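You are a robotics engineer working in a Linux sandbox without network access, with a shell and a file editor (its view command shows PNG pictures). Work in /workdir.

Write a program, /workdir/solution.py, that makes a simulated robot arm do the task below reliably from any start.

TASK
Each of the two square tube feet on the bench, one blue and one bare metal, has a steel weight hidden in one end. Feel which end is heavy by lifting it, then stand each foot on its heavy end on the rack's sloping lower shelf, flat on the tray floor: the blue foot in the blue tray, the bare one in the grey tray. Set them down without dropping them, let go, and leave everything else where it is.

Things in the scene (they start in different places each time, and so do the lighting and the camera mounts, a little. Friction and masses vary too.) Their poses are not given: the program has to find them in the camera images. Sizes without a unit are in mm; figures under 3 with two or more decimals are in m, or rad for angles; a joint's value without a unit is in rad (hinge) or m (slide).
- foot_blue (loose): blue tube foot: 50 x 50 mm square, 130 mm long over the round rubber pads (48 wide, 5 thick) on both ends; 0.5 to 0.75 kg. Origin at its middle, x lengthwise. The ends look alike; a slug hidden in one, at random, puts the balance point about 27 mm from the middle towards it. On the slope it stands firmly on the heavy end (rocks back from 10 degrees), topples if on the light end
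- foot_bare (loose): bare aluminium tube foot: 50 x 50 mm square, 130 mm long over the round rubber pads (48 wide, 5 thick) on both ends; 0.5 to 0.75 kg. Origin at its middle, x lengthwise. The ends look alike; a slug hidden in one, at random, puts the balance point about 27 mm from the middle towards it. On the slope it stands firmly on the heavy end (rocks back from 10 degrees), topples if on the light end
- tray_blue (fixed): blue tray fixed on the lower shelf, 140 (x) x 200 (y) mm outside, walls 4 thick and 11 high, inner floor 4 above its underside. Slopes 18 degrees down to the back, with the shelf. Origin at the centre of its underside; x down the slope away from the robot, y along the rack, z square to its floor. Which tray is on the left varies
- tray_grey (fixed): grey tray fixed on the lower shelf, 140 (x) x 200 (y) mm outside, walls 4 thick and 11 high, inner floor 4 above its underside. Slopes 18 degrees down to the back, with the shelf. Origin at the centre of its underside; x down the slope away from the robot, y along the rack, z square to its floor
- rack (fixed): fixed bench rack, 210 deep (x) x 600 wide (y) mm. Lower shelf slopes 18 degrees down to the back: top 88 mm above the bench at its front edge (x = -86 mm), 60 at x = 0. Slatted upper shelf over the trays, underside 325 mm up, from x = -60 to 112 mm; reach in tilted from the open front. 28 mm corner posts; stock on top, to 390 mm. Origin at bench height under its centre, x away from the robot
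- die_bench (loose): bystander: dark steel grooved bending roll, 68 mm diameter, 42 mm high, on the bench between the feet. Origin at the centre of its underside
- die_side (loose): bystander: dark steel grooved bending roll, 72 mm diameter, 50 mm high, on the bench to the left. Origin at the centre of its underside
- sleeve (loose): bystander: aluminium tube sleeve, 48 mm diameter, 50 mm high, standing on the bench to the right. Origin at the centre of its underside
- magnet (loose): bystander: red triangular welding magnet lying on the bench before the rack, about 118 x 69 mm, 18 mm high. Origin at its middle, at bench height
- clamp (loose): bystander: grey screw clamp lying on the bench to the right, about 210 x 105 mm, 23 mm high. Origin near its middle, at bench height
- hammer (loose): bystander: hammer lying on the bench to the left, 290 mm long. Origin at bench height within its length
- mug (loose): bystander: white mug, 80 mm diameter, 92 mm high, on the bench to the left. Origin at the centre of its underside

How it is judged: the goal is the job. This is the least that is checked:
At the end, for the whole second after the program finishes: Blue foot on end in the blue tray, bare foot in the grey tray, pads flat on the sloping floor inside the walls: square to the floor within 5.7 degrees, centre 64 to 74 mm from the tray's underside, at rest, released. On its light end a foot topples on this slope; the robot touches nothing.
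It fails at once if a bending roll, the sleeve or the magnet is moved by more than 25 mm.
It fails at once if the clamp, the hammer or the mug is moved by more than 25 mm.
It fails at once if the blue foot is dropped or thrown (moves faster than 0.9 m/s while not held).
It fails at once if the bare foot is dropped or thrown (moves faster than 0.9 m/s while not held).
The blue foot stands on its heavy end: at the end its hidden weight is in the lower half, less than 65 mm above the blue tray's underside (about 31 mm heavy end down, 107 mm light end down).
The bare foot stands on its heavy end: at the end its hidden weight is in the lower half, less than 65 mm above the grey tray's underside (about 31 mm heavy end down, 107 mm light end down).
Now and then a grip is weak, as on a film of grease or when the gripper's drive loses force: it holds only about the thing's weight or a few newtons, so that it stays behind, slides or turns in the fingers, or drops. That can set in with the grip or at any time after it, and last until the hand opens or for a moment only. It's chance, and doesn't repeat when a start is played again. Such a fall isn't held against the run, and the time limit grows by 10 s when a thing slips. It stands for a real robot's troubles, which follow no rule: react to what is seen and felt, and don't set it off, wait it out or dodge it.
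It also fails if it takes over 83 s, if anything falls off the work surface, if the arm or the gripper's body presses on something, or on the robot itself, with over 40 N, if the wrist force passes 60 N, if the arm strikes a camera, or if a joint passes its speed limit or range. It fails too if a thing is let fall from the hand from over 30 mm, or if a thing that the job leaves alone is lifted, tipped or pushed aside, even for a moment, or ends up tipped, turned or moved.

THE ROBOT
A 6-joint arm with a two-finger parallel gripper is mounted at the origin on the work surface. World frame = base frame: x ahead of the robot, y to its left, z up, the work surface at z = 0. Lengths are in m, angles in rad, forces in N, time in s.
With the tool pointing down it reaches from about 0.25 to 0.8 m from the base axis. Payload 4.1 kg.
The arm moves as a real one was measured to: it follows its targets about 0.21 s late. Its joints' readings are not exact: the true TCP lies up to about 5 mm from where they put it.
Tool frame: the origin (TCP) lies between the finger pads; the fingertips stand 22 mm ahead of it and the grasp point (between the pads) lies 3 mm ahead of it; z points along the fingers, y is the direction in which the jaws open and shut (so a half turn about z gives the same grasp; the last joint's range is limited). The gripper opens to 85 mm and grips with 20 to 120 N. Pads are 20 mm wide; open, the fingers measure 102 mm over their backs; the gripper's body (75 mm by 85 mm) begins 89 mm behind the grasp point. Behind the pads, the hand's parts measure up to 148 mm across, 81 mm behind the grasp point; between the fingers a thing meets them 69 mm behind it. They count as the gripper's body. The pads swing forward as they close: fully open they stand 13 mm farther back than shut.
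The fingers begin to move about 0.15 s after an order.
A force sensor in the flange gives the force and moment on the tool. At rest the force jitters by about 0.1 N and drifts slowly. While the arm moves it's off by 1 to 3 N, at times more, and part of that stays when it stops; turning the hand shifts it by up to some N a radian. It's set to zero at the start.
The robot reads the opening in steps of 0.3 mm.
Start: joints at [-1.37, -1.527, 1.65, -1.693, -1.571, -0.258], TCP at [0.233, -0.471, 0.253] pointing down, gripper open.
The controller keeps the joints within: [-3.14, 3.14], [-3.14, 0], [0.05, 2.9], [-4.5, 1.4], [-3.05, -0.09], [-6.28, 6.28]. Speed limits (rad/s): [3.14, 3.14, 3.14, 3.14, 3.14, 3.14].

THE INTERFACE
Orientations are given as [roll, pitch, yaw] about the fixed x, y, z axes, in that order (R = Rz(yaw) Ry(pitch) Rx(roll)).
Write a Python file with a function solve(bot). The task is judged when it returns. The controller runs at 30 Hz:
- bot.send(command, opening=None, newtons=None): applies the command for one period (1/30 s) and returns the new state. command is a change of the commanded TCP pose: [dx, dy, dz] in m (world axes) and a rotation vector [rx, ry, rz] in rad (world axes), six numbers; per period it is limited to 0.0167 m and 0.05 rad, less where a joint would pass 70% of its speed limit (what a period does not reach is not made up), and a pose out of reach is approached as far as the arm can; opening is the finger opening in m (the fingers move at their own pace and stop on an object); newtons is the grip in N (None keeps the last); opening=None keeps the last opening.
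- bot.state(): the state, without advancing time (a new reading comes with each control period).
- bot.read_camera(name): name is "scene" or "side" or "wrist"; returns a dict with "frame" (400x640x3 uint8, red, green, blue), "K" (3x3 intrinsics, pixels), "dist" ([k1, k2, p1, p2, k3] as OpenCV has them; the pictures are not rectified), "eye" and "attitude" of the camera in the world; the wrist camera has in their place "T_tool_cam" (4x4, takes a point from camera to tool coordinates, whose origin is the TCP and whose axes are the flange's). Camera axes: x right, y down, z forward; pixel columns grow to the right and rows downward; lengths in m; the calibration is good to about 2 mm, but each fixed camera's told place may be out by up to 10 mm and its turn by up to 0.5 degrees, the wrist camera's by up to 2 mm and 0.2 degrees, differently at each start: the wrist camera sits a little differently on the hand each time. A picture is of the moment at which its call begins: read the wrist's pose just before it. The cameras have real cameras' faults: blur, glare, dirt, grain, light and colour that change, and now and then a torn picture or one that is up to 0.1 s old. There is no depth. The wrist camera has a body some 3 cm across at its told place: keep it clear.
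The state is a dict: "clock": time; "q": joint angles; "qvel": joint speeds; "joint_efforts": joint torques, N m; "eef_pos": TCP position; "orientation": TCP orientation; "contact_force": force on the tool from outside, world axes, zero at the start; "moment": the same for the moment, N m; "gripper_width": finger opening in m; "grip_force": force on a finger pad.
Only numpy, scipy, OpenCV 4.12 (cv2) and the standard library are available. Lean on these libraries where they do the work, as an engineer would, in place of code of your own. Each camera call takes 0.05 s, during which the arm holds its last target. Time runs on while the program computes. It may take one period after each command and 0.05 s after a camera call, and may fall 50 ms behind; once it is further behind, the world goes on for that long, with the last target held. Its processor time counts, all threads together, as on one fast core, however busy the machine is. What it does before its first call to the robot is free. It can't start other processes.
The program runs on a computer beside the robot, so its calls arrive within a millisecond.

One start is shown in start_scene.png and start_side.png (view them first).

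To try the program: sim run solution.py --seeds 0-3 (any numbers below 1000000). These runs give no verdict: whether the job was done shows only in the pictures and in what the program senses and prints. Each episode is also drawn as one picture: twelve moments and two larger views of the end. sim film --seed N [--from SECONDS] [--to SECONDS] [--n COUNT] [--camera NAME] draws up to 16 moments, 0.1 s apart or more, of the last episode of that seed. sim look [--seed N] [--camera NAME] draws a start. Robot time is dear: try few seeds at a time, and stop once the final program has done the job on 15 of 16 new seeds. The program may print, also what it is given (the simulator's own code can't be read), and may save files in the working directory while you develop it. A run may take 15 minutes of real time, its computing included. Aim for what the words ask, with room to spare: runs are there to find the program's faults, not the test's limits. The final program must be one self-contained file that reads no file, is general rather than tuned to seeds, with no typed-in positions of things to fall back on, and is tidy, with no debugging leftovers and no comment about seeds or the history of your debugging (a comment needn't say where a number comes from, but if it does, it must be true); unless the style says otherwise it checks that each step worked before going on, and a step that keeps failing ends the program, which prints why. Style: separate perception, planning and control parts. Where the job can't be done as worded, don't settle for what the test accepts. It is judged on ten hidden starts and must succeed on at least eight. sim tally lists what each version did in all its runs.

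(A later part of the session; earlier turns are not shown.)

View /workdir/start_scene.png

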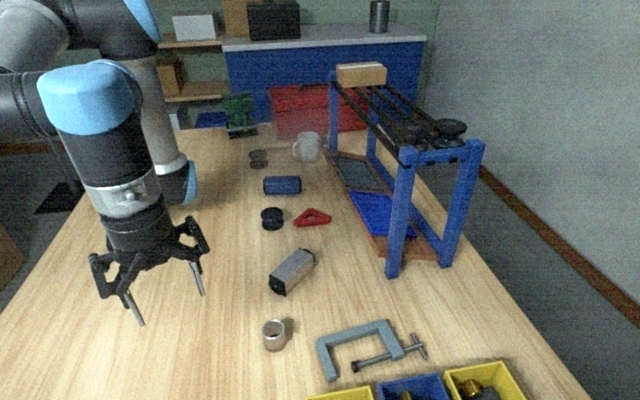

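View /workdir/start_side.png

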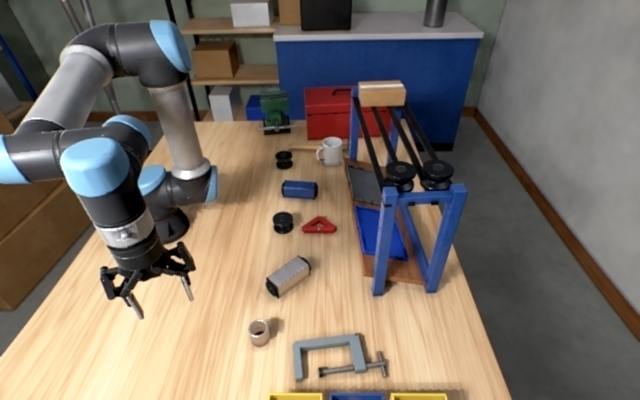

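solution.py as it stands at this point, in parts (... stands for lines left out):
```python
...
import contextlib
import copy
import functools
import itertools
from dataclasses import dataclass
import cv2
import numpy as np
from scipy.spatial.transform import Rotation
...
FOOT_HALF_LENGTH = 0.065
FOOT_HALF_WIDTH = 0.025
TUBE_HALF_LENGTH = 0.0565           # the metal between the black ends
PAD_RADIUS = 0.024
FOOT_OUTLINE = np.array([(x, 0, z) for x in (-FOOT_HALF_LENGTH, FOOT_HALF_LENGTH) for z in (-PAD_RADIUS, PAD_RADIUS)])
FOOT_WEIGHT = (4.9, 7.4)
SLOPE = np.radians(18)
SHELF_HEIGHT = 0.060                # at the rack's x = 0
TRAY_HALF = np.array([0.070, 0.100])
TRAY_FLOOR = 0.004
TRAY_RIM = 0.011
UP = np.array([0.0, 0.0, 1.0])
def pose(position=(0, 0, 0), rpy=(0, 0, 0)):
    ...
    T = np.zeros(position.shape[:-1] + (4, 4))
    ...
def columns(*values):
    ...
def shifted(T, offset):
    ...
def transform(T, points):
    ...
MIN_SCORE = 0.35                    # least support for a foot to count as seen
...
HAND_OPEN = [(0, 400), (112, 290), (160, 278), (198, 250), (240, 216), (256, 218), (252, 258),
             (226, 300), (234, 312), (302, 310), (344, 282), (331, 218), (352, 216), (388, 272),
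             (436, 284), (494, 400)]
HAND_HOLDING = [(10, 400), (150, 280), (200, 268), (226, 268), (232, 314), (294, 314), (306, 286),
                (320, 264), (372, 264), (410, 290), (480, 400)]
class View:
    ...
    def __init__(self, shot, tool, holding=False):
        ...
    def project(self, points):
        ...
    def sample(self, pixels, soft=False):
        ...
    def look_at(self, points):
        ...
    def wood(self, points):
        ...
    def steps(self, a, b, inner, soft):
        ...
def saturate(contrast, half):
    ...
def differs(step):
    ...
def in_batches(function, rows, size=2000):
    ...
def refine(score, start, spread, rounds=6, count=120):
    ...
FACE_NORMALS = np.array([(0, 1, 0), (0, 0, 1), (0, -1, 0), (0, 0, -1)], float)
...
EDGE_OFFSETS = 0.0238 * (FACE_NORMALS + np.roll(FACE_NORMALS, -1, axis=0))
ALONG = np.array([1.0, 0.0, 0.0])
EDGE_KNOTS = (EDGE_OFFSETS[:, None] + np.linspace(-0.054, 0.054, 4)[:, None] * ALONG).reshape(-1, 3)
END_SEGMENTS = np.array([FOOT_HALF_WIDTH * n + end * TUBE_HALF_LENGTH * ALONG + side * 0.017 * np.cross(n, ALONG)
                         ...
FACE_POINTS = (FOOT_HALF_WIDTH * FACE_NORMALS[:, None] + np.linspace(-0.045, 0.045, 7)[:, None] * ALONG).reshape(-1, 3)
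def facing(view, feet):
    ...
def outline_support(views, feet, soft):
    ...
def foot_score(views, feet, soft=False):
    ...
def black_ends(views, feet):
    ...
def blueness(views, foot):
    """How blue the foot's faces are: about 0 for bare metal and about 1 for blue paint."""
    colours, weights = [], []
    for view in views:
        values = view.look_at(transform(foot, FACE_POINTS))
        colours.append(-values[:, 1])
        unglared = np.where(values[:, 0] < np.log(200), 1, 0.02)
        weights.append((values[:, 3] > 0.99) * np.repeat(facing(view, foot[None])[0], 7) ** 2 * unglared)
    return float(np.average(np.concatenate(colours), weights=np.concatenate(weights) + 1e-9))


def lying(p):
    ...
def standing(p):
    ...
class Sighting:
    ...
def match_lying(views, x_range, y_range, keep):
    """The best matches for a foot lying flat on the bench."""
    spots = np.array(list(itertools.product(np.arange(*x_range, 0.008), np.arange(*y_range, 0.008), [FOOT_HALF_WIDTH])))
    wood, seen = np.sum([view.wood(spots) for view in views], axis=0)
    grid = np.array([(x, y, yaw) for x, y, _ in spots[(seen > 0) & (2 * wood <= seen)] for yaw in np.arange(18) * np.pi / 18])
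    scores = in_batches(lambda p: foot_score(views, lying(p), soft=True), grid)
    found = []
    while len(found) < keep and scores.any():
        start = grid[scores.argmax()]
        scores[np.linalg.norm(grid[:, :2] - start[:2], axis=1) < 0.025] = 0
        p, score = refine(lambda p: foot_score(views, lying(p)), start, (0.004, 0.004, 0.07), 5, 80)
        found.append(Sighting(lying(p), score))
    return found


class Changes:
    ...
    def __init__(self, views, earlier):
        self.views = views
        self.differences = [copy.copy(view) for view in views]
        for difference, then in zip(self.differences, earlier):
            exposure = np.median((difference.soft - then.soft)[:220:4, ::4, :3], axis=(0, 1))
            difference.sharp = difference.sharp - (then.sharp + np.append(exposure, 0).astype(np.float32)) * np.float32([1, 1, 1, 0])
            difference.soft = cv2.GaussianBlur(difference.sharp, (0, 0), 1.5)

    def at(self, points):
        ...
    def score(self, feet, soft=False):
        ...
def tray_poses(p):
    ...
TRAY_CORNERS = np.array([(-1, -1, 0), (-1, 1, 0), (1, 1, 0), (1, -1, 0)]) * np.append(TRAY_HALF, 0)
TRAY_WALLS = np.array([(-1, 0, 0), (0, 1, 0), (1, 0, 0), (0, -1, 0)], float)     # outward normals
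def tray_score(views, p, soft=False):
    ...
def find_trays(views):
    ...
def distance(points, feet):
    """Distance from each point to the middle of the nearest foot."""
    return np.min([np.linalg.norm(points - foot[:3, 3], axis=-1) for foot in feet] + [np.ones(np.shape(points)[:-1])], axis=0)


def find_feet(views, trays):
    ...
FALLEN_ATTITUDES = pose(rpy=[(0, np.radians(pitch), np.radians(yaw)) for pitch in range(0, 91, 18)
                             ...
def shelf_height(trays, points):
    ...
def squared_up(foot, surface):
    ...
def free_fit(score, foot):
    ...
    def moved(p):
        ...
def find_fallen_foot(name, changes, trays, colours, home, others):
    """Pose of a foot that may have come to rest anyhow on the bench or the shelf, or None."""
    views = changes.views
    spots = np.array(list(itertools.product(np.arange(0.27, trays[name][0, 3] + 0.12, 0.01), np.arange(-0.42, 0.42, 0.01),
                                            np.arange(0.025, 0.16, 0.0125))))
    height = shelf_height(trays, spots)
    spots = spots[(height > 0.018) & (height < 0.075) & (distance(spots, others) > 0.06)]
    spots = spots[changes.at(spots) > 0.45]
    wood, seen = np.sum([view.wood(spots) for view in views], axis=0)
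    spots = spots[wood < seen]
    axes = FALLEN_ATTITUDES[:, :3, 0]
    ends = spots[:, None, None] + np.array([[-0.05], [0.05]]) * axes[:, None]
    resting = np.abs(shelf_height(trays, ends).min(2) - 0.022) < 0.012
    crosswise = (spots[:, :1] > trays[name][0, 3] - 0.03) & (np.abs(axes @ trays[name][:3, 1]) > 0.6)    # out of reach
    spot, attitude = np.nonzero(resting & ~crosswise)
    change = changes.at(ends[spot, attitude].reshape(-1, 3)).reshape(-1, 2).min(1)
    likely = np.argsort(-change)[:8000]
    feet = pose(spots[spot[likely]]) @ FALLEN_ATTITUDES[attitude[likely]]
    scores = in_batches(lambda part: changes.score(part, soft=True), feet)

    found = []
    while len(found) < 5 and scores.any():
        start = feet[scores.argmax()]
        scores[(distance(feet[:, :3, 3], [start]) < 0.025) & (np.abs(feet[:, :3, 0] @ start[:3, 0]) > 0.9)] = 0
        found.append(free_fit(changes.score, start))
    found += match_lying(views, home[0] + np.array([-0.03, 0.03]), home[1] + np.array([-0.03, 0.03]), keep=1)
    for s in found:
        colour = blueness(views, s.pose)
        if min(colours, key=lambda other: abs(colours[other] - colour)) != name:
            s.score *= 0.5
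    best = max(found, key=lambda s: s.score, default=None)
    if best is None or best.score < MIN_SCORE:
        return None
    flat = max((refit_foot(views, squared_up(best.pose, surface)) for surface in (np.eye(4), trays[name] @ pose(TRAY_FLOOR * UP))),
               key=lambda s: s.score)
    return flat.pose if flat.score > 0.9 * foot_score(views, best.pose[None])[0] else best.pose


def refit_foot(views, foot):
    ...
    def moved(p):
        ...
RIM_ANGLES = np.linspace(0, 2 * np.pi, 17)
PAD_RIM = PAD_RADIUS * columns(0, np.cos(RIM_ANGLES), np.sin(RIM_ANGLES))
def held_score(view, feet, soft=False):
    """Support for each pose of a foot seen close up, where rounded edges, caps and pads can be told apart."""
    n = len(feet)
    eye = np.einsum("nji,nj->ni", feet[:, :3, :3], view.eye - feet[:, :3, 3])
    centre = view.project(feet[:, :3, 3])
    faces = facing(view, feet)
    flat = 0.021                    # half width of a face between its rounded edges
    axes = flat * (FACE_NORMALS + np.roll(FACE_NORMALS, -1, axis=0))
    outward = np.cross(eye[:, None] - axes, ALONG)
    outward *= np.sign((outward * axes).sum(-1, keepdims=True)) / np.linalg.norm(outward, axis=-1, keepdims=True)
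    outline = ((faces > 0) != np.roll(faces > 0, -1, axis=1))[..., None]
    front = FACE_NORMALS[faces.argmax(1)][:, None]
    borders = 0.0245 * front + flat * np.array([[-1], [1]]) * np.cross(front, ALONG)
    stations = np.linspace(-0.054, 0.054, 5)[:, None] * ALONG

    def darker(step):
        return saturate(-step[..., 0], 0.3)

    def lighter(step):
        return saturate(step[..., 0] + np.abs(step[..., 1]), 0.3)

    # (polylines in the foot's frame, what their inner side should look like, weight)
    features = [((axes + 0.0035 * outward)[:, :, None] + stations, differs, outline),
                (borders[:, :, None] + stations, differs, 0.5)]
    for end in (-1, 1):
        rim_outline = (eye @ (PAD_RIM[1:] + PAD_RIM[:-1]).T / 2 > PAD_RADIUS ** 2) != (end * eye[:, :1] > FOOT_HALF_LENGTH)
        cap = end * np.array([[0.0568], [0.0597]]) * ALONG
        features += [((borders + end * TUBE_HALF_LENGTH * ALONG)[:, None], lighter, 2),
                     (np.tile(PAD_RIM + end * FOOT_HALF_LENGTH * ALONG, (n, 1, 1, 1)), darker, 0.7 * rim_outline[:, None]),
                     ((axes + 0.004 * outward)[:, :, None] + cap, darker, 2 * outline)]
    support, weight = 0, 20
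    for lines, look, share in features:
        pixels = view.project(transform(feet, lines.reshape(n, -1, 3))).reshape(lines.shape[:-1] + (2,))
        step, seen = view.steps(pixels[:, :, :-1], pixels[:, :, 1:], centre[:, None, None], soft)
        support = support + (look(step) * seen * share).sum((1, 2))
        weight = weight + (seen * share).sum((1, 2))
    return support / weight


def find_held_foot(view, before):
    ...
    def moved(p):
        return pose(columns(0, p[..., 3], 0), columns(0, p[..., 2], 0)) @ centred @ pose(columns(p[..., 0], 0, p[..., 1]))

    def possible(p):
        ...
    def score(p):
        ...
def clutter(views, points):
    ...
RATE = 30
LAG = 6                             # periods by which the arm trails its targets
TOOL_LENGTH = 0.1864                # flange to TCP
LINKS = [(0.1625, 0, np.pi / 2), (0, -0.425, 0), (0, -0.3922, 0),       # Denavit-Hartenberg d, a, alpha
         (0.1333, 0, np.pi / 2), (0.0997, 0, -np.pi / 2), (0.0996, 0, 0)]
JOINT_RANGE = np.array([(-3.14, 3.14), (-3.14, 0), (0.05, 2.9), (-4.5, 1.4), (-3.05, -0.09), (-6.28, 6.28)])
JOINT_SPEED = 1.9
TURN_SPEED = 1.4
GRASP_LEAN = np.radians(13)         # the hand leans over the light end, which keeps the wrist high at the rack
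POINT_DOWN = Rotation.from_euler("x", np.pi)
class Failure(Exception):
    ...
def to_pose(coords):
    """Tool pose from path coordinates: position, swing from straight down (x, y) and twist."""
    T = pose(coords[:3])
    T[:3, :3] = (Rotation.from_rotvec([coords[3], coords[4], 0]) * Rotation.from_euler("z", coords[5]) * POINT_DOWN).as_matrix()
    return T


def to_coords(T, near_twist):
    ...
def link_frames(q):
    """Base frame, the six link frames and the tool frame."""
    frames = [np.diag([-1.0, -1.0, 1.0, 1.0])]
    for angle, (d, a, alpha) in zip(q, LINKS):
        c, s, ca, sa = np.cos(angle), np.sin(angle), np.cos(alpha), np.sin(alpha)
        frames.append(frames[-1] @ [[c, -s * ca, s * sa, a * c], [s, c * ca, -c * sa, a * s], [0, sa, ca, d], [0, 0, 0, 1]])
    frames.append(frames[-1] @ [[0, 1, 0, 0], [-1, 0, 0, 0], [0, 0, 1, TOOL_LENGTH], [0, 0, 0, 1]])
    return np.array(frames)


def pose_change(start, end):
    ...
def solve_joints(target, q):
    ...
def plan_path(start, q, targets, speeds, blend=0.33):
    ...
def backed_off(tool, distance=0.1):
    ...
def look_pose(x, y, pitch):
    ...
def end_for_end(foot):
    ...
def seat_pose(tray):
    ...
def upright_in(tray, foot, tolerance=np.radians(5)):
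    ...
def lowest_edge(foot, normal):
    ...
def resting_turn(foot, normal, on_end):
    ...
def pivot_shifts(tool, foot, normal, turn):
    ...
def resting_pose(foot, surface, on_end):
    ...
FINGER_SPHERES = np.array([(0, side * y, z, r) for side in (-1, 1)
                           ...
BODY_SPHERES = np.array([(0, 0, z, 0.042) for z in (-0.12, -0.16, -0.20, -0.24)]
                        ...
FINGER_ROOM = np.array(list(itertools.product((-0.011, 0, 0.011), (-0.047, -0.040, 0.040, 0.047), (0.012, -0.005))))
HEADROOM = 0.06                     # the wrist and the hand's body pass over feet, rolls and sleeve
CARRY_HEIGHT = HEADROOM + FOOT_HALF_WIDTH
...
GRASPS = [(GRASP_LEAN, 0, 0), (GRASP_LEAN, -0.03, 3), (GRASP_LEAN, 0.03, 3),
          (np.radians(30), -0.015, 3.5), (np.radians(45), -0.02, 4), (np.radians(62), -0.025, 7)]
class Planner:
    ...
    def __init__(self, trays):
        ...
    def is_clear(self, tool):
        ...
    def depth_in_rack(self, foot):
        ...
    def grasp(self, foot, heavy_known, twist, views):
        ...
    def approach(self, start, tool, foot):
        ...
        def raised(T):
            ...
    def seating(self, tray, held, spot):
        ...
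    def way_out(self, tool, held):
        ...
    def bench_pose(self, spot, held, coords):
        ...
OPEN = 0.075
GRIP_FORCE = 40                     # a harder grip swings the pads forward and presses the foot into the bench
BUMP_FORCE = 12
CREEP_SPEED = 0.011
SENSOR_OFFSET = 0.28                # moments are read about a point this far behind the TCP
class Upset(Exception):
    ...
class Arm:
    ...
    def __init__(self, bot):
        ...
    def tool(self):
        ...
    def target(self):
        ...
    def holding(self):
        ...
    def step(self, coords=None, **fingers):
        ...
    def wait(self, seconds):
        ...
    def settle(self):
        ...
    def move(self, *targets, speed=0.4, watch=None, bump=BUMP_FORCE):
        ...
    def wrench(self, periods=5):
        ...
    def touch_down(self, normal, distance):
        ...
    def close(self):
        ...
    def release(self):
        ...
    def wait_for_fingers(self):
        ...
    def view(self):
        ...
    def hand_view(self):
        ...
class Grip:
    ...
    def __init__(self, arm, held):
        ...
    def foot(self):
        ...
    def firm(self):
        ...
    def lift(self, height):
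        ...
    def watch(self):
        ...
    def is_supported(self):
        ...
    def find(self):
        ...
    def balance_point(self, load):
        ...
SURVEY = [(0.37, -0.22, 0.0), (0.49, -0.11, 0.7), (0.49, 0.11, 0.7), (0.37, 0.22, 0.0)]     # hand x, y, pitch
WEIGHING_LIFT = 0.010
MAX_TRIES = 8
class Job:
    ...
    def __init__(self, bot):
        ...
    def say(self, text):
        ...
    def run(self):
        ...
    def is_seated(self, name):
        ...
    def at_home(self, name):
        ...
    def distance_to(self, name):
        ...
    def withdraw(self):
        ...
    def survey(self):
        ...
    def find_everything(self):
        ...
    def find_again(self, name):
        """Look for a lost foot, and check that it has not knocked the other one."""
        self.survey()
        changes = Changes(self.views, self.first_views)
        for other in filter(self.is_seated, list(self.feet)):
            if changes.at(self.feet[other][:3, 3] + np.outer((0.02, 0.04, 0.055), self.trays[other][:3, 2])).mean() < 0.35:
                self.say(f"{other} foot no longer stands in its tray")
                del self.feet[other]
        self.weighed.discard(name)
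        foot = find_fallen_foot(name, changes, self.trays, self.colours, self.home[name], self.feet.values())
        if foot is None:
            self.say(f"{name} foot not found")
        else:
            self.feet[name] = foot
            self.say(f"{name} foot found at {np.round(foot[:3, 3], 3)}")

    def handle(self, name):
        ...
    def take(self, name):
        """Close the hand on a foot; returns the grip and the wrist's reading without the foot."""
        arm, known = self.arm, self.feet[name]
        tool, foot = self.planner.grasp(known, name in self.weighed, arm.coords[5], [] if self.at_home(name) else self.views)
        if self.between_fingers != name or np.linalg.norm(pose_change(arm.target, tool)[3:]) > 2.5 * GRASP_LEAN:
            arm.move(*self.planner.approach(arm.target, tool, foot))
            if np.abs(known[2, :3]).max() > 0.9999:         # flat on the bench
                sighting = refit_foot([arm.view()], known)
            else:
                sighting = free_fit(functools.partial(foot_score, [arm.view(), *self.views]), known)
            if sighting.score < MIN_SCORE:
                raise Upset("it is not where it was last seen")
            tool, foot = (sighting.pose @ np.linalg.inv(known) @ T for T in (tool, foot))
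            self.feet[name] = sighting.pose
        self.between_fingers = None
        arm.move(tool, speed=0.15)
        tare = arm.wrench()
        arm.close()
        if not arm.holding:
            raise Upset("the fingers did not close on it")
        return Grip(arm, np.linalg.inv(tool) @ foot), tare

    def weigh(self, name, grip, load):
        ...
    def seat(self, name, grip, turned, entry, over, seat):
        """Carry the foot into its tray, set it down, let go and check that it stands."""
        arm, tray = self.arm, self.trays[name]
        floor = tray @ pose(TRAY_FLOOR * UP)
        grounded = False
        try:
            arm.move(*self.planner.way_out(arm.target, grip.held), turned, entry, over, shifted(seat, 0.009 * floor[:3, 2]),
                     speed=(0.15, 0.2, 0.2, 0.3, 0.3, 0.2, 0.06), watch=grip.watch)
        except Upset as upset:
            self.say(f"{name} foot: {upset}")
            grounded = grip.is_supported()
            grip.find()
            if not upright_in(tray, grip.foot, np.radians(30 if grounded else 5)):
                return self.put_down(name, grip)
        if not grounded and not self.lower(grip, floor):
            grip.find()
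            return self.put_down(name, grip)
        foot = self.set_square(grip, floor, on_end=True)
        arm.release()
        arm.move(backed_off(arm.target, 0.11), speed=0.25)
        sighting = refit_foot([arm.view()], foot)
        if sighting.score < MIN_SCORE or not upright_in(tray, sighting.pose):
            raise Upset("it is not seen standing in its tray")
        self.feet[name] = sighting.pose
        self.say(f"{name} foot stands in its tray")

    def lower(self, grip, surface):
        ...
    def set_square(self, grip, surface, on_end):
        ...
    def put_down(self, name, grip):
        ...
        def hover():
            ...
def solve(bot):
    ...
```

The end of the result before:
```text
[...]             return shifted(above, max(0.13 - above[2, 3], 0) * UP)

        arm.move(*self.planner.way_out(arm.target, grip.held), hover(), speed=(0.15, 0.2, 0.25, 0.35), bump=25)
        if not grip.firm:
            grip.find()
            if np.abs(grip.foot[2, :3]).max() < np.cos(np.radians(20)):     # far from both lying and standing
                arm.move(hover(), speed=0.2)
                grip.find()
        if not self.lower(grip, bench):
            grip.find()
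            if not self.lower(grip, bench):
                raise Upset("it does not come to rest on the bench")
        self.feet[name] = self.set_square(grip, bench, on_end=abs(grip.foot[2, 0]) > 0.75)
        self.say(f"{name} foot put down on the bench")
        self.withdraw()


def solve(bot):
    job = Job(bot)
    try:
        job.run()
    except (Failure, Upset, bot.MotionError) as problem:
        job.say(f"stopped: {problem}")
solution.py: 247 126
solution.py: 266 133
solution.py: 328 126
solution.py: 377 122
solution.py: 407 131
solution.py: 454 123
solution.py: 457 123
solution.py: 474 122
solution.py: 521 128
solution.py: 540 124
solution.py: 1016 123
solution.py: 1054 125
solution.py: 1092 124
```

```bash
cd /workdir; python3 - <<'E'
s=open('solution.py').read()
def r(a,b):
    global s
    assert s.count(a)==1,a
    s=s.replace(a,b)
r('"""How blue the foot\'s faces are: about 0 for bare metal and about 1 for blue paint."""','"""Mean log ratio of blue to red on the foot\'s faces: near 0 for bare metal, higher for blue paint."""')
r('''    grid = np.array([(x, y, yaw) for x, y, _ in spots[(seen > 0) & (2 * wood <= seen)] for yaw in np.arange(18) * np.pi / 18])
''','''    spots = spots[(seen > 0) & (2 * wood <= seen)]
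    grid = np.array([(x, y, yaw) for x, y, _ in spots for yaw in np.radians(np.arange(0, 180, 10))])
''')
r('''            difference.sharp = difference.sharp - (then.sharp + np.append(exposure, 0).astype(np.float32)) * np.float32([1, 1, 1, 0])
''','''            difference.sharp = difference.sharp.copy()
            difference.sharp[..., :3] -= then.sharp[..., :3] + exposure
''')
r('''    return np.min([np.linalg.norm(points - foot[:3, 3], axis=-1) for foot in feet] + [np.ones(np.shape(points)[:-1])], axis=0)
''','''    none = np.full(np.shape(points)[:-1], np.inf)
    return np.min([none] + [np.linalg.norm(points - foot[:3, 3], axis=-1) for foot in feet], axis=0)
''')
r('''    spots = np.array(list(itertools.product(np.arange(0.27, trays[name][0, 3] + 0.12, 0.01), np.arange(-0.42, 0.42, 0.01),
                                            np.arange(0.025, 0.16, 0.0125))))
''','''    spots = np.array(list(itertools.product(np.arange(0.27, trays[name][0, 3] + 0.12, 0.01),
                                            np.arange(-0.42, 0.42, 0.01), np.arange(0.025, 0.16, 0.0125))))
''')
r('''    flat = max((refit_foot(views, squared_up(best.pose, surface)) for surface in (np.eye(4), trays[name] @ pose(TRAY_FLOOR * UP))),
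               key=lambda s: s.score)
''','''    surfaces = np.eye(4), trays[name] @ pose(TRAY_FLOOR * UP)
    flat = max((refit_foot(views, squared_up(best.pose, surface)) for surface in surfaces), key=lambda s: s.score)
''')
r('''        rim_outline = (eye @ (PAD_RIM[1:] + PAD_RIM[:-1]).T / 2 > PAD_RADIUS ** 2) != (end * eye[:, :1] > FOOT_HALF_LENGTH)
''','''        side_shown = eye @ (PAD_RIM[1:] + PAD_RIM[:-1]).T / 2 > PAD_RADIUS ** 2
        rim_outline = side_shown != (end * eye[:, :1] > FOOT_HALF_LENGTH)
        rim = np.tile(PAD_RIM + end * FOOT_HALF_LENGTH * ALONG, (n, 1, 1, 1))
''')
r("(np.tile(PAD_RIM + end * FOOT_HALF_LENGTH * ALONG, (n, 1, 1, 1)), darker,","(rim, darker,")
r('''        return pose(columns(0, p[..., 3], 0), columns(0, p[..., 2], 0)) @ centred @ pose(columns(p[..., 0], 0, p[..., 1]))
''','''        along, across, turn, sideways = p.T
        return pose(columns(0, sideways, 0), columns(0, turn, 0)) @ centred @ pose(columns(along, 0, across))
''')
r('''    T[:3, :3] = (Rotation.from_rotvec([coords[3], coords[4], 0]) * Rotation.from_euler("z", coords[5]) * POINT_DOWN).as_matrix()
''','''    swing, twist = Rotation.from_rotvec([coords[3], coords[4], 0]), Rotation.from_euler("z", coords[5])
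    T[:3, :3] = (swing * twist * POINT_DOWN).as_matrix()
''')
r('''        frames.append(frames[-1] @ [[c, -s * ca, s * sa, a * c], [s, c * ca, -c * sa, a * s], [0, sa, ca, d], [0, 0, 0, 1]])
''','''        link = [[c, -s * ca, s * sa, a * c], [s, c * ca, -c * sa, a * s], [0, sa, ca, d], [0, 0, 0, 1]]
        frames.append(frames[-1] @ link)
''')
r('''            if changes.at(self.feet[other][:3, 3] + np.outer((0.02, 0.04, 0.055), self.trays[other][:3, 2])).mean() < 0.35:
''','''            upper_half = self.feet[other][:3, 3] + np.outer((0.02, 0.04, 0.055), self.trays[other][:3, 2])
            if changes.at(upper_half).mean() < 0.35:
''')
r('''        tool, foot = self.planner.grasp(known, name in self.weighed, arm.coords[5], [] if self.at_home(name) else self.views)
''','''        surroundings = [] if self.at_home(name) else self.views
        tool, foot = self.planner.grasp(known, name in self.weighed, arm.coords[5], surroundings)
''')
r('''            arm.move(*self.planner.way_out(arm.target, grip.held), turned, entry, over, shifted(seat, 0.009 * floor[:3, 2]),
''','''            arm.move(*self.planner.way_out(arm.target, grip.held), turned, entry, over, just_above,
''')
r('''        grounded = False
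''','''        just_above = shifted(seat, 0.009 * floor[:3, 2])
        grounded = False
''')
r('''    crosswise = (spots[:, :1] > trays[name][0, 3] - 0.03) & (np.abs(axes @ trays[name][:3, 1]) > 0.6)    # out of reach
''','''    # A foot lying crosswise on the shelf is out of reach, and the rack's rails would pass for one.
    crosswise = (spots[:, :1] > trays[name][0, 3] - 0.03) & (np.abs(axes @ trays[name][:3, 1]) > 0.6)
''')
open('solution.py','w').write(s)
E
sed -n 312,850p solution.py; awk 'length>120{print FILENAME": "FNR" "length}' solution.py
```

```text


def find_trays(views):
    """Poses of the blue and the grey tray by the name of their foot, or None."""
    grid = np.array(list(itertools.product(np.arange(0.6, 0.85, 0.012), np.arange(-0.14, 0.14, 0.012),
                                           np.arange(-0.2, 0.21, 0.05), [0.118], [SHELF_HEIGHT])))
    start = grid[tray_score(views, grid, soft=True).argmax()]
    p, score = refine(lambda p: tray_score(views, p), start, (0.006, 0.006, 0.03, 0.004, 0.004), 10, 200)
    trays = tray_poses(p)
    floor = np.array(list(itertools.product((-0.03, 0, 0.03), (-0.06, 0, 0.06), [TRAY_FLOOR])))
    blue = [-np.median([view.look_at(transform(tray, floor))[:, 1] for view in views]) for tray in trays]
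    if score < 0.33 or abs(p[4] - SHELF_HEIGHT) > 0.015 or abs(blue[0] - blue[1]) < 0.15:
        return None
    return {"blue": trays[np.argmax(blue)], "bare": trays[np.argmin(blue)]}


def distance(points, feet):
    """Distance from each point to the middle of the nearest foot."""
    none = np.full(np.shape(points)[:-1], np.inf)
    return np.min([none] + [np.linalg.norm(points - foot[:3, 3], axis=-1) for foot in feet], axis=0)


def find_feet(views, trays):
    """Poses by name of the two feet lying on the bench before the rack, or None."""
    rack_front = min(tray[0, 3] for tray in trays.values()) - TRAY_HALF[0]
    feet = []
    for s in sorted(match_lying(views, (0.27, rack_front), (-0.40, 0.40), keep=6), key=lambda s: -s.score):
        if s.score > MIN_SCORE and distance(s.pose[:3, 3], feet) > 0.08:
            feet.append(s.pose)
    colours = [blueness(views, foot) for foot in feet[:2]]
    if len(colours) < 2 or np.ptp(colours) < 0.12:
        return None
    return {"blue": feet[np.argmax(colours)], "bare": feet[np.argmin(colours)]}


FALLEN_ATTITUDES = pose(rpy=[(0, np.radians(pitch), np.radians(yaw)) for pitch in range(0, 91, 18)
                             for yaw in range(0, {0: 180, 90: 90}.get(pitch, 360), 15)])


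def shelf_height(trays, points):
    """Height of points above the trays' floor; above the bench for those in front of the rack."""
    local = transform(np.linalg.inv(trays["blue"]), points)
    return np.where(local[..., 0] > -0.08, local[..., 2] - TRAY_FLOOR, points[..., 2])


def squared_up(foot, surface):
    """The nearest pose in which the foot lies or stands flat on a surface."""
    local = np.linalg.inv(surface) @ foot
    k = np.abs(local[2, :3]).argmax()
    turn = Rotation.align_vectors(UP, local[:3, k] * np.sign(local[2, k]))[0]
    local[:3, :3] = turn.as_matrix() @ local[:3, :3]
    local[2, 3] = FOOT_HALF_WIDTH if k else FOOT_HALF_LENGTH
    return surface @ local


def free_fit(score, foot):
    """Refine a foot's pose under a score function, without assuming what it rests on."""
    def moved(p):
        return foot @ pose(p[..., :3], p[..., 3:])

    p, _ = refine(lambda p: score(moved(p), soft=True), np.zeros(6), [0.006] * 3 + [0.12] * 3, 4, 200)
    p, best = refine(lambda p: score(moved(p)), p, [0.003] * 3 + [0.05] * 3, 6, 160)
    return Sighting(moved(p), best)


def find_fallen_foot(name, changes, trays, colours, home, others):
    """Pose of a foot that may have come to rest anyhow on the bench or the shelf, or None."""
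    views = changes.views
    spots = np.array(list(itertools.product(np.arange(0.27, trays[name][0, 3] + 0.12, 0.01),
                                            np.arange(-0.42, 0.42, 0.01), np.arange(0.025, 0.16, 0.0125))))
    height = shelf_height(trays, spots)
    spots = spots[(height > 0.018) & (height < 0.075) & (distance(spots, others) > 0.06)]
    spots = spots[changes.at(spots) > 0.45]
    wood, seen = np.sum([view.wood(spots) for view in views], axis=0)
    spots = spots[wood < seen]
    axes = FALLEN_ATTITUDES[:, :3, 0]
    ends = spots[:, None, None] + np.array([[-0.05], [0.05]]) * axes[:, None]
    resting = np.abs(shelf_height(trays, ends).min(2) - 0.022) < 0.012
    # A foot lying crosswise on the shelf is out of reach, and the rack's rails would pass for one.
    crosswise = (spots[:, :1] > trays[name][0, 3] - 0.03) & (np.abs(axes @ trays[name][:3, 1]) > 0.6)
    spot, attitude = np.nonzero(resting & ~crosswise)
    change = changes.at(ends[spot, attitude].reshape(-1, 3)).reshape(-1, 2).min(1)
    likely = np.argsort(-change)[:8000]
    feet = pose(spots[spot[likely]]) @ FALLEN_ATTITUDES[attitude[likely]]
    scores = in_batches(lambda part: changes.score(part, soft=True), feet)

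    found = []
    while len(found) < 5 and scores.any():
        start = feet[scores.argmax()]
        scores[(distance(feet[:, :3, 3], [start]) < 0.025) & (np.abs(feet[:, :3, 0] @ start[:3, 0]) > 0.9)] = 0
        found.append(free_fit(changes.score, start))
    found += match_lying(views, home[0] + np.array([-0.03, 0.03]), home[1] + np.array([-0.03, 0.03]), keep=1)
    for s in found:
        colour = blueness(views, s.pose)
        if min(colours, key=lambda other: abs(colours[other] - colour)) != name:
            s.score *= 0.5
    best = max(found, key=lambda s: s.score, default=None)
    if best is None or best.score < MIN_SCORE:
        return None
    surfaces = np.eye(4), trays[name] @ pose(TRAY_FLOOR * UP)
    flat = max((refit_foot(views, squared_up(best.pose, surface)) for surface in surfaces), key=lambda s: s.score)
    return flat.pose if flat.score > 0.9 * foot_score(views, best.pose[None])[0] else best.pose


def refit_foot(views, foot):
    """Refine a foot's pose by sliding and turning it on the face that it rests on."""
    order = np.argsort(np.abs(foot[2, :3]))
    slides, normal = np.eye(3)[order[:2]], np.eye(3)[order[2]]

    def moved(p):
        return foot @ pose(p[..., :2] @ slides, p[..., 2:] * normal)

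    p, _ = refine(lambda p: foot_score(views, moved(p), soft=True), np.zeros(3), (0.006, 0.006, 0.08), 3, 160)
    p, score = refine(lambda p: foot_score(views, moved(p)), p, (0.002, 0.002, 0.03), 4, 80)
    return Sighting(moved(p), score)


RIM_ANGLES = np.linspace(0, 2 * np.pi, 17)
PAD_RIM = PAD_RADIUS * columns(0, np.cos(RIM_ANGLES), np.sin(RIM_ANGLES))


def held_score(view, feet, soft=False):
    """Support for each pose of a foot seen close up, where rounded edges, caps and pads can be told apart."""
    n = len(feet)
    eye = np.einsum("nji,nj->ni", feet[:, :3, :3], view.eye - feet[:, :3, 3])
    centre = view.project(feet[:, :3, 3])
    faces = facing(view, feet)
    flat = 0.021                    # half width of a face between its rounded edges
    axes = flat * (FACE_NORMALS + np.roll(FACE_NORMALS, -1, axis=0))
    outward = np.cross(eye[:, None] - axes, ALONG)
    outward *= np.sign((outward * axes).sum(-1, keepdims=True)) / np.linalg.norm(outward, axis=-1, keepdims=True)
    outline = ((faces > 0) != np.roll(faces > 0, -1, axis=1))[..., None]
    front = FACE_NORMALS[faces.argmax(1)][:, None]
    borders = 0.0245 * front + flat * np.array([[-1], [1]]) * np.cross(front, ALONG)
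    stations = np.linspace(-0.054, 0.054, 5)[:, None] * ALONG

    def darker(step):
        return saturate(-step[..., 0], 0.3)

    def lighter(step):
        return saturate(step[..., 0] + np.abs(step[..., 1]), 0.3)

    # (polylines in the foot's frame, what their inner side should look like, weight)
    features = [((axes + 0.0035 * outward)[:, :, None] + stations, differs, outline),
                (borders[:, :, None] + stations, differs, 0.5)]
    for end in (-1, 1):
        side_shown = eye @ (PAD_RIM[1:] + PAD_RIM[:-1]).T / 2 > PAD_RADIUS ** 2
        rim_outline = side_shown != (end * eye[:, :1] > FOOT_HALF_LENGTH)
        rim = np.tile(PAD_RIM + end * FOOT_HALF_LENGTH * ALONG, (n, 1, 1, 1))
        cap = end * np.array([[0.0568], [0.0597]]) * ALONG
        features += [((borders + end * TUBE_HALF_LENGTH * ALONG)[:, None], lighter, 2),
                     (rim, darker, 0.7 * rim_outline[:, None]),
                     ((axes + 0.004 * outward)[:, :, None] + cap, darker, 2 * outline)]
    support, weight = 0, 20
    for lines, look, share in features:
        pixels = view.project(transform(feet, lines.reshape(n, -1, 3))).reshape(lines.shape[:-1] + (2,))
        step, seen = view.steps(pixels[:, :, :-1], pixels[:, :, 1:], centre[:, None, None], soft)
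        support = support + (look(step) * seen * share).sum((1, 2))
        weight = weight + (seen * share).sum((1, 2))
    return support / weight


def find_held_foot(view, before):
    """The pose in the hand of a foot that has slipped, from a view taken in the tool frame.

    Flat pads only let it turn about the jaw axis and slide, as far as the palm;
    poses that leave it barely between the pads count for less."""
    def moved(p):
        along, across, turn, sideways = p.T
        return pose(columns(0, sideways, 0), columns(0, turn, 0)) @ centred @ pose(columns(along, 0, across))

    def possible(p):
        return (np.abs(p[:, 1]) < 0.027) & (transform(moved(p), FOOT_OUTLINE)[..., 2].min(1) > -0.078)

    def score(p):
        return held_score(view, moved(p)) * possible(p) * (1 - 200 * np.square(p[:, 1]))

    centred = shifted(before, -before[:3, 3])
    grid = np.array(list(itertools.product(np.arange(-0.072, 0.073, 0.003), np.arange(-0.024, 0.025, 0.008),
                                           np.radians(np.arange(-90, 90, 7.5)), [0])))
    grid = grid[possible(grid)]
    scores = held_score(view, moved(grid), soft=True)
    fits = []
    for _ in range(6):
        start = grid[scores.argmax()]
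        scores[np.linalg.norm((grid - start) / (0.010, 0.012, 0.2, 1), axis=1) < 1] = 0
        fits.append(refine(score, start, (0.003, 0.005, 0.08, 0.001), 7, 120))
    return moved(max(fits, key=lambda fit: fit[1])[0])


def clutter(views, points):
    """Share of the points that no view shows to be empty space above the bench."""
    return 1 - np.any([view.wood(points)[0] for view in views], axis=0).mean() if views else 0


# ---------------------------------------------------------------- PLANNING

RATE = 30
LAG = 6                             # periods by which the arm trails its targets
TOOL_LENGTH = 0.1864                # flange to TCP
LINKS = [(0.1625, 0, np.pi / 2), (0, -0.425, 0), (0, -0.3922, 0),       # Denavit-Hartenberg d, a, alpha
         (0.1333, 0, np.pi / 2), (0.0997, 0, -np.pi / 2), (0.0996, 0, 0)]
JOINT_RANGE = np.array([(-3.14, 3.14), (-3.14, 0), (0.05, 2.9), (-4.5, 1.4), (-3.05, -0.09), (-6.28, 6.28)])
JOINT_SPEED = 1.9
TURN_SPEED = 1.4
GRASP_LEAN = np.radians(13)         # the hand leans over the light end, which keeps the wrist high at the rack
POINT_DOWN = Rotation.from_euler("x", np.pi)


class Failure(Exception):
    """A step that cannot be completed."""


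def to_pose(coords):
    """Tool pose from path coordinates: position, swing from straight down (x, y) and twist."""
    T = pose(coords[:3])
    swing, twist = Rotation.from_rotvec([coords[3], coords[4], 0]), Rotation.from_euler("z", coords[5])
    T[:3, :3] = (swing * twist * POINT_DOWN).as_matrix()
    return T


def to_coords(T, near_twist):
    """Path coordinates of a tool pose, with the nearest twist that the last joint allows."""
    axis = np.cross(-UP, T[:3, 2])
    swing = axis / (np.linalg.norm(axis) + 1e-12) * np.arccos(np.clip(-T[2, 2], -1, 1))
    rest = Rotation.from_rotvec(-swing).as_matrix() @ T[:3, :3]
    twists = np.arctan2(rest[1, 0], rest[0, 0]) + 2 * np.pi * np.arange(-1, 2)
    twists = twists[np.abs(twists) < 4.8]
    return np.r_[T[:3, 3], swing[:2], twists[np.abs(twists - near_twist).argmin()]]


def link_frames(q):
    """Base frame, the six link frames and the tool frame."""
    frames = [np.diag([-1.0, -1.0, 1.0, 1.0])]
    for angle, (d, a, alpha) in zip(q, LINKS):
        c, s, ca, sa = np.cos(angle), np.sin(angle), np.cos(alpha), np.sin(alpha)
        link = [[c, -s * ca, s * sa, a * c], [s, c * ca, -c * sa, a * s], [0, sa, ca, d], [0, 0, 0, 1]]
        frames.append(frames[-1] @ link)
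    frames.append(frames[-1] @ [[0, 1, 0, 0], [-1, 0, 0, 0], [0, 0, 1, TOOL_LENGTH], [0, 0, 0, 1]])
    return np.array(frames)


def pose_change(start, end):
    """Translation and world rotation vector that take one pose to another."""
    return np.r_[end[:3, 3] - start[:3, 3], Rotation.from_matrix(end[:3, :3] @ start[:3, :3].T).as_rotvec()]


def solve_joints(target, q):
    """Joint angles near q for a tool pose, by Newton's method; None if out of reach or range."""
    for _ in range(12):
        frames = link_frames(q)
        error = pose_change(frames[-1], target)
        if np.abs(error).max() < 1e-3:
            return q if np.all((q > JOINT_RANGE[:, 0] + 0.03) & (q < JOINT_RANGE[:, 1] - 0.03)) else None
        axes = frames[:6, :3, 2]
        jacobian = np.hstack([np.cross(axes, frames[-1, :3, 3] - frames[:6, :3, 3]), axes]).T
        q = q + np.clip(np.linalg.lstsq(jacobian, error, rcond=None)[0], -0.5, 0.5)
    return None


def plan_path(start, q, targets, speeds, blend=0.33):
    """Path coordinates, one row per period, through the target poses with rounded corners."""
    knots, times = [start], [0.0]
    for target, speed in zip(targets, np.broadcast_to(speeds, len(targets))):
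        begin = knots[-1]
        end = to_coords(target, begin[5])
        pieces = int(max(np.linalg.norm(end[:3] - begin[:3]) / 0.12, np.linalg.norm(end[3:] - begin[3:]) / 0.6)) + 1
        for coords in np.linspace(begin, end, pieces + 1)[1:]:
            next_q = solve_joints(to_pose(coords), q)
            if next_q is None:
                raise Failure(f"the arm cannot reach {np.round(coords[:3], 3)}")
            change = pose_change(to_pose(knots[-1]), to_pose(coords))
            times.append(times[-1] + max(np.linalg.norm(change[:3]) / speed, np.linalg.norm(change[3:]) / TURN_SPEED,
                                         np.abs(next_q - q).max() / JOINT_SPEED, 1e-3))
            knots.append(coords)
            q = next_q
    window = np.hanning(int(blend * RATE) + 2)[1:-1]
    clock = np.arange(2 - len(window), np.ceil(times[-1] * RATE) + len(window)) / RATE
    return np.column_stack([np.convolve(np.interp(clock, times, column), window / window.sum(), "valid")
                            for column in np.transpose(knots)])


def backed_off(tool, distance=0.1):
    return shifted(tool, -distance * tool[:3, 2])


def look_pose(x, y, pitch):
    """Hand above the bench's things, pitched ahead from straight down, camera on its far side."""
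    return pose((x, y, 0.22), (np.pi, -pitch, 0))


def end_for_end(foot):
    return foot @ pose(rpy=(0, 0, np.pi))


def seat_pose(tray):
    """The foot standing in the tray, heavy end (x) down and gripped face (z) to the front."""
    return tray @ pose((-0.008, 0, TRAY_FLOOR + FOOT_HALF_LENGTH), (np.pi, np.pi / 2, 0))


def upright_in(tray, foot, tolerance=np.radians(5)):
    """Whether the foot is on end over the tray's floor."""
    local = np.linalg.inv(tray) @ foot
    bottom = local[:3, 3] - np.sign(local[2, 0]) * FOOT_HALF_LENGTH * local[:3, 0]
    return abs(local[2, 0]) > np.cos(tolerance) and np.all(np.abs(bottom[:2]) < TRAY_HALF - FOOT_HALF_WIDTH)


def lowest_edge(foot, normal):
    """Middle of the edge on which a held foot will touch a surface."""
    edges = transform(foot, FOOT_OUTLINE)
    return edges[(edges @ normal).argmin()]


def resting_turn(foot, normal, on_end):
    """The turn about the foot's y that sets it on end or lays it flat on a surface."""
    axis, jaws = foot[:3, 0 if on_end else 2], foot[:3, 1]
    axis = axis * np.sign(axis @ normal)
    return Rotation.from_rotvec(jaws * np.arctan2(np.cross(axis, normal) @ jaws, axis @ normal))


def pivot_shifts(tool, foot, normal, turn):
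    """Shifts of the hand that tip a grounded foot about its edge while it swivels in the pads."""
    lever = tool[:3, 3] - lowest_edge(foot, normal)
    return [Rotation.from_rotvec(share * turn.as_rotvec()).apply(lever) - lever - 0.001 * normal
            for share in (0.25, 0.5, 0.75, 1)]


def resting_pose(foot, surface, on_end):
    """The pose in which a foot that touches a surface comes to rest on it."""
    normal = surface[:3, 2]
    turn, edge = resting_turn(foot, normal, on_end), lowest_edge(foot, normal)
    rest = pose(edge + turn.apply(foot[:3, 3] - edge))
    rest[:3, :3] = turn.as_matrix() @ foot[:3, :3]
    height = FOOT_HALF_LENGTH if on_end else FOOT_HALF_WIDTH
    return shifted(rest, (height - (rest[:3, 3] - surface[:3, 3]) @ normal) * normal)


# The hand as spheres (x, y, z, radius) in the tool frame.
FINGER_SPHERES = np.array([(0, side * y, z, r) for side in (-1, 1)
                           for y, z, r in ((0.038, 0.010, 0.011), (0.040, -0.030, 0.018), (0.054, -0.075, 0.020))])
BODY_SPHERES = np.array([(0, 0, z, 0.042) for z in (-0.12, -0.16, -0.20, -0.24)]
                        + [(0, 0, -0.29, 0.055), (0.081, 0.022, -0.166, 0.02)])
FINGER_ROOM = np.array(list(itertools.product((-0.011, 0, 0.011), (-0.047, -0.040, 0.040, 0.047), (0.012, -0.005))))
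HEADROOM = 0.06                     # the wrist and the hand's body pass over feet, rolls and sleeve
CARRY_HEIGHT = HEADROOM + FOOT_HALF_WIDTH
# (lean, shift along the foot, cost): the first suits the rack, the others are for feet that fell.
GRASPS = [(GRASP_LEAN, 0, 0), (GRASP_LEAN, -0.03, 3), (GRASP_LEAN, 0.03, 3),
          (np.radians(30), -0.015, 3.5), (np.radians(45), -0.02, 4), (np.radians(62), -0.025, 7)]


class Planner:
    """Chooses hand poses that keep clear of the bench, the rack and the robot's own base."""

    def __init__(self, trays):
        middle = np.mean([tray[:3, 3] for tray in trays.values()], axis=0)
        shelf = trays["blue"].copy()
        shelf[:3, 3] = middle
        rack = pose(middle * (1, 1, 0), (0, 0, np.arctan2(shelf[1, 0], shelf[0, 0])))
        self.rack = rack
        self.boxes = [(shelf, (-0.082, -0.31, -0.1), (0.14, 0.31, TRAY_RIM)),
                      (rack, (-0.06, -0.31, 0.325), (0.125, 0.31, 0.39)),
                      (rack, (-0.07, 0.265, 0), (0.125, 0.31, 0.39)),
                      (rack, (-0.07, -0.31, 0), (0.125, -0.265, 0.39))]

    def is_clear(self, tool):
        coords = to_coords(tool, 0.0)
        bearing = np.arctan2(tool[1, 3], tool[0, 3]) - 0.35
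        q = solve_joints(tool, np.array([bearing, -1.5, 2.1, -2.2 + coords[4], -1.57, bearing - coords[5]]))
        if q is None:
            return False
        frames = link_frames(q)
        wrist = np.vstack([np.linspace(frames[3, :3, 3], frames[2, :3, 3], 5), frames[4, :3, 3]])
        centres = np.vstack([transform(tool, FINGER_SPHERES[:, :3]), transform(tool, BODY_SPHERES[:, :3]), wrist])
        radii = np.r_[FINGER_SPHERES[:, 3], BODY_SPHERES[:, 3], np.full(len(wrist), 0.058)]
        floor = np.where(np.arange(len(radii)) < len(FINGER_SPHERES), 0.002, HEADROOM)
        gaps = [centres[:, 2] - radii - floor, [np.linalg.norm(wrist[-1] - frames[1, :3, 3]) - 0.21]]
        for frame, low, high in self.boxes:
            local = transform(np.linalg.inv(frame), centres)
            gaps.append(np.linalg.norm(local - np.clip(local, low, high), axis=1) - radii)
        return np.concatenate(gaps).min() > 0

    def depth_in_rack(self, foot):
        """How far a foot reaches past a line a little before the shelf's front edge."""
        return transform(np.linalg.inv(self.rack) @ foot, FOOT_OUTLINE)[:, 0].max() + 0.11

    def grasp(self, foot, heavy_known, twist, views):
        """The best grasp and the foot's pose relabelled for it: gripped face z, hand leaning over -x."""
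        options = []
        views = views if self.depth_in_rack(foot) < 0.06 else []        # clutter is judged against the bench's wood
        for roll, flip, (lean, shift, cost), side in itertools.product(range(4), (0, 1), GRASPS, (0, 1)):
            frame = foot @ pose(rpy=(roll * np.pi / 2, 0, 0)) @ pose(rpy=(0, 0, flip * np.pi))
            tool = frame @ pose((shift, 0, 0.005), (np.pi, -lean, 0)) @ pose(rpy=(0, 0, side * np.pi))
            if tool[2, 2] < -0.45 and abs(tool[2, 1]) < 0.3:
                cost += 2.5 * flip * heavy_known + 0.6 * abs(to_coords(tool, twist)[5] - twist) + 0.1 * side
                cost += 16 * max(clutter(views, transform(tool, FINGER_ROOM)) - 0.1, 0)
                options.append((cost, tool, frame))
        for _, tool, frame in sorted(options, key=lambda option: option[0]):
            if self.is_clear(tool) and self.is_clear(backed_off(tool)):
                return tool, frame
        raise Failure("the foot lies where the hand cannot get at it")

    def approach(self, start, tool, foot):
        """Hand poses that lead to a short way off a grasp, passing over the foot."""
        def raised(T):
            return shifted(T, max(transform(foot, FOOT_OUTLINE)[:, 2].max() + 0.07 - T[2, 3], 0) * UP)

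        leave = backed_off(start) if start[2, 3] < 0.1 else start
        hover = backed_off(tool)
        return [leave, *(T for T in (raised(leave), raised(hover)) if self.is_clear(T)), hover]

    def seating(self, tray, held, spot):
        """Hand poses that take a held foot into its tray; None if the hand would not fit.

        The foot is swung round over a free spot until its heavy end faces the robot, then
        raised on end before the rack and brought in along the slope, above the tray's rim."""
        turned = pose((*spot, CARRY_HEIGHT), (0, 0, np.arctan2(-tray[1, 0], -tray[0, 0]))) @ np.linalg.inv(held)
        seat = seat_pose(tray) @ np.linalg.inv(held)
        over = shifted(seat, 0.022 * tray[:3, 2])
        route = turned, shifted(over, -0.11 * tray[:3, 0]), over, seat
        return route if all(map(self.is_clear, route)) else None

    def way_out(self, tool, held):
        """Hand poses that raise a held foot, and draw it straight out if it is in or under the rack."""
        back = -self.rack[:3, 0]
        overhang = self.depth_in_rack(tool @ held) - 0.025
        if overhang > 0 and transform(tool @ held, FOOT_OUTLINE)[:, 2].max() < 0.07:
            first = shifted(tool, 0.007 * UP + overhang * back)
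        else:
            first = shifted(tool, 0.015 * UP)
        raised = backed_off(first, 0.035)
        depth = self.depth_in_rack(raised @ held)
        rise = max(0.115 - transform(raised @ held, FOOT_OUTLINE)[:, 2].min(), 0)
        return first, raised, shifted(raised, rise * UP + depth * back) if depth > 0 else raised

    def bench_pose(self, spot, held, coords):
        """The nearest hand pose that has the held foot at rest on the bench at a spot, lying if possible."""
        for posture in (lying, standing):
            options = [posture(np.array([*spot, yaw])) @ pose(rpy=(roll, 0, flip)) @ np.linalg.inv(held)
                       for yaw in np.arange(8) * np.pi / 4 for roll in (0, np.pi) for flip in (0, np.pi)]
            options = [tool for tool in options if tool[2, 2] < -0.6]
            for tool in sorted(options, key=lambda T: np.linalg.norm(to_coords(T, coords[5])[3:] - coords[3:])):
                if self.is_clear(shifted(tool, 0.005 * UP)) and self.is_clear(shifted(tool, 0.1 * UP)):
                    return tool
        raise Failure("there is no way to put the foot down as it is held")


# ---------------------------------------------------------------- CONTROL

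OPEN = 0.075
GRIP_FORCE = 40                     # a harder grip swings the pads forward and presses the foot into the bench
BUMP_FORCE = 12
CREEP_SPEED = 0.011
SENSOR_OFFSET = 0.28                # moments are read about a point this far behind the TCP


class Upset(Exception):
    """Something unexpected was seen or felt; the step can be tried again."""


class Arm:
    """Tracks the commanded tool pose, follows paths and reads the senses."""

    def __init__(self, bot):
        self.bot = bot
        self.state = bot.state()
        self.coords = to_coords(self.tool, 0.0)
        self.pad_forces = []        # one per period
        self.step(opening=OPEN, newtons=GRIP_FORCE)

    @property
    def tool(self):
        return pose(self.state["eef_pos"], self.state["orientation"])

    @property
    def target(self):
        return to_pose(self.coords)

    @property
    def holding(self):
        return 0.042 < self.state["gripper_width"] < 0.057 and max(self.pad_forces[-LAG:]) > 0.3

    def step(self, coords=None, **fingers):
        coords = self.coords if coords is None else coords
        self.state = self.bot.send(pose_change(self.target, to_pose(coords)), **fingers)
        self.coords = coords
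        self.pad_forces.append(self.state["grip_force"])

    def wait(self, seconds):
        for _ in range(round(seconds * RATE)):
            self.step()

    def settle(self):
        """Wait until the arm has stopped, and take up any command that the controller cut short."""
        for _ in range(RATE):
            self.step()
            error = pose_change(self.tool, self.target)
            if np.linalg.norm(error[:3]) < 0.002 and np.abs(self.state["qvel"]).max() < 0.02:
                break
        if np.linalg.norm(error[:3]) > 0.004 or np.linalg.norm(error[3:]) > 0.02:
            self.coords = to_coords(self.tool, self.coords[5])

    def move(self, *targets, speed=0.4, watch=None, bump=BUMP_FORCE):
        """Follow a path; a sudden force makes the arm give way, and `watch` may raise Upset too."""
        path = plan_path(self.coords, self.state["q"], targets, speed)
        path = np.vstack([path, np.tile(path[-1], (LAG, 1))])
        forces = []
        try:
            for i, coords in enumerate(path):
                self.step(coords)
                forces.append(self.state["contact_force"])
                if np.linalg.norm(forces[-1] - forces[max(i - LAG, 0)]) > bump:
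                    for earlier in path[max(i - LAG - 3, 0):i][::-1]:
                        self.step(earlier)
                    raise Upset("the hand bumped into something")
                if watch:
                    watch()
        finally:
            self.settle()

    def wrench(self, periods=5):
        """Mean force and moment over a few periods at rest."""
        readings = []
        for _ in range(periods):
            self.step()
            readings.append(np.r_[self.state["contact_force"], self.state["moment"]])
        return np.mean(readings, axis=0)

    def touch_down(self, normal, distance):
        """Creep towards a surface until it bears the foot; False if it never did."""
        rest = self.wrench(2)[:3]
        end = self.coords[:3] @ normal - distance
        last_touch = np.inf
        while self.coords[:3] @ normal > end and self.holding:
            self.step(self.coords - np.r_[normal * CREEP_SPEED / RATE, 0, 0, 0])
            if (self.state["contact_force"] - rest) @ normal > 3.5:
                height = self.state["eef_pos"] @ normal
                self.step(self.coords + np.r_[normal * (height - self.coords[:3] @ normal), 0, 0, 0])
                self.wait(0.15)
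                if (self.wrench(3)[:3] - rest) @ normal > 2.5 or last_touch - height < 0.001:
```

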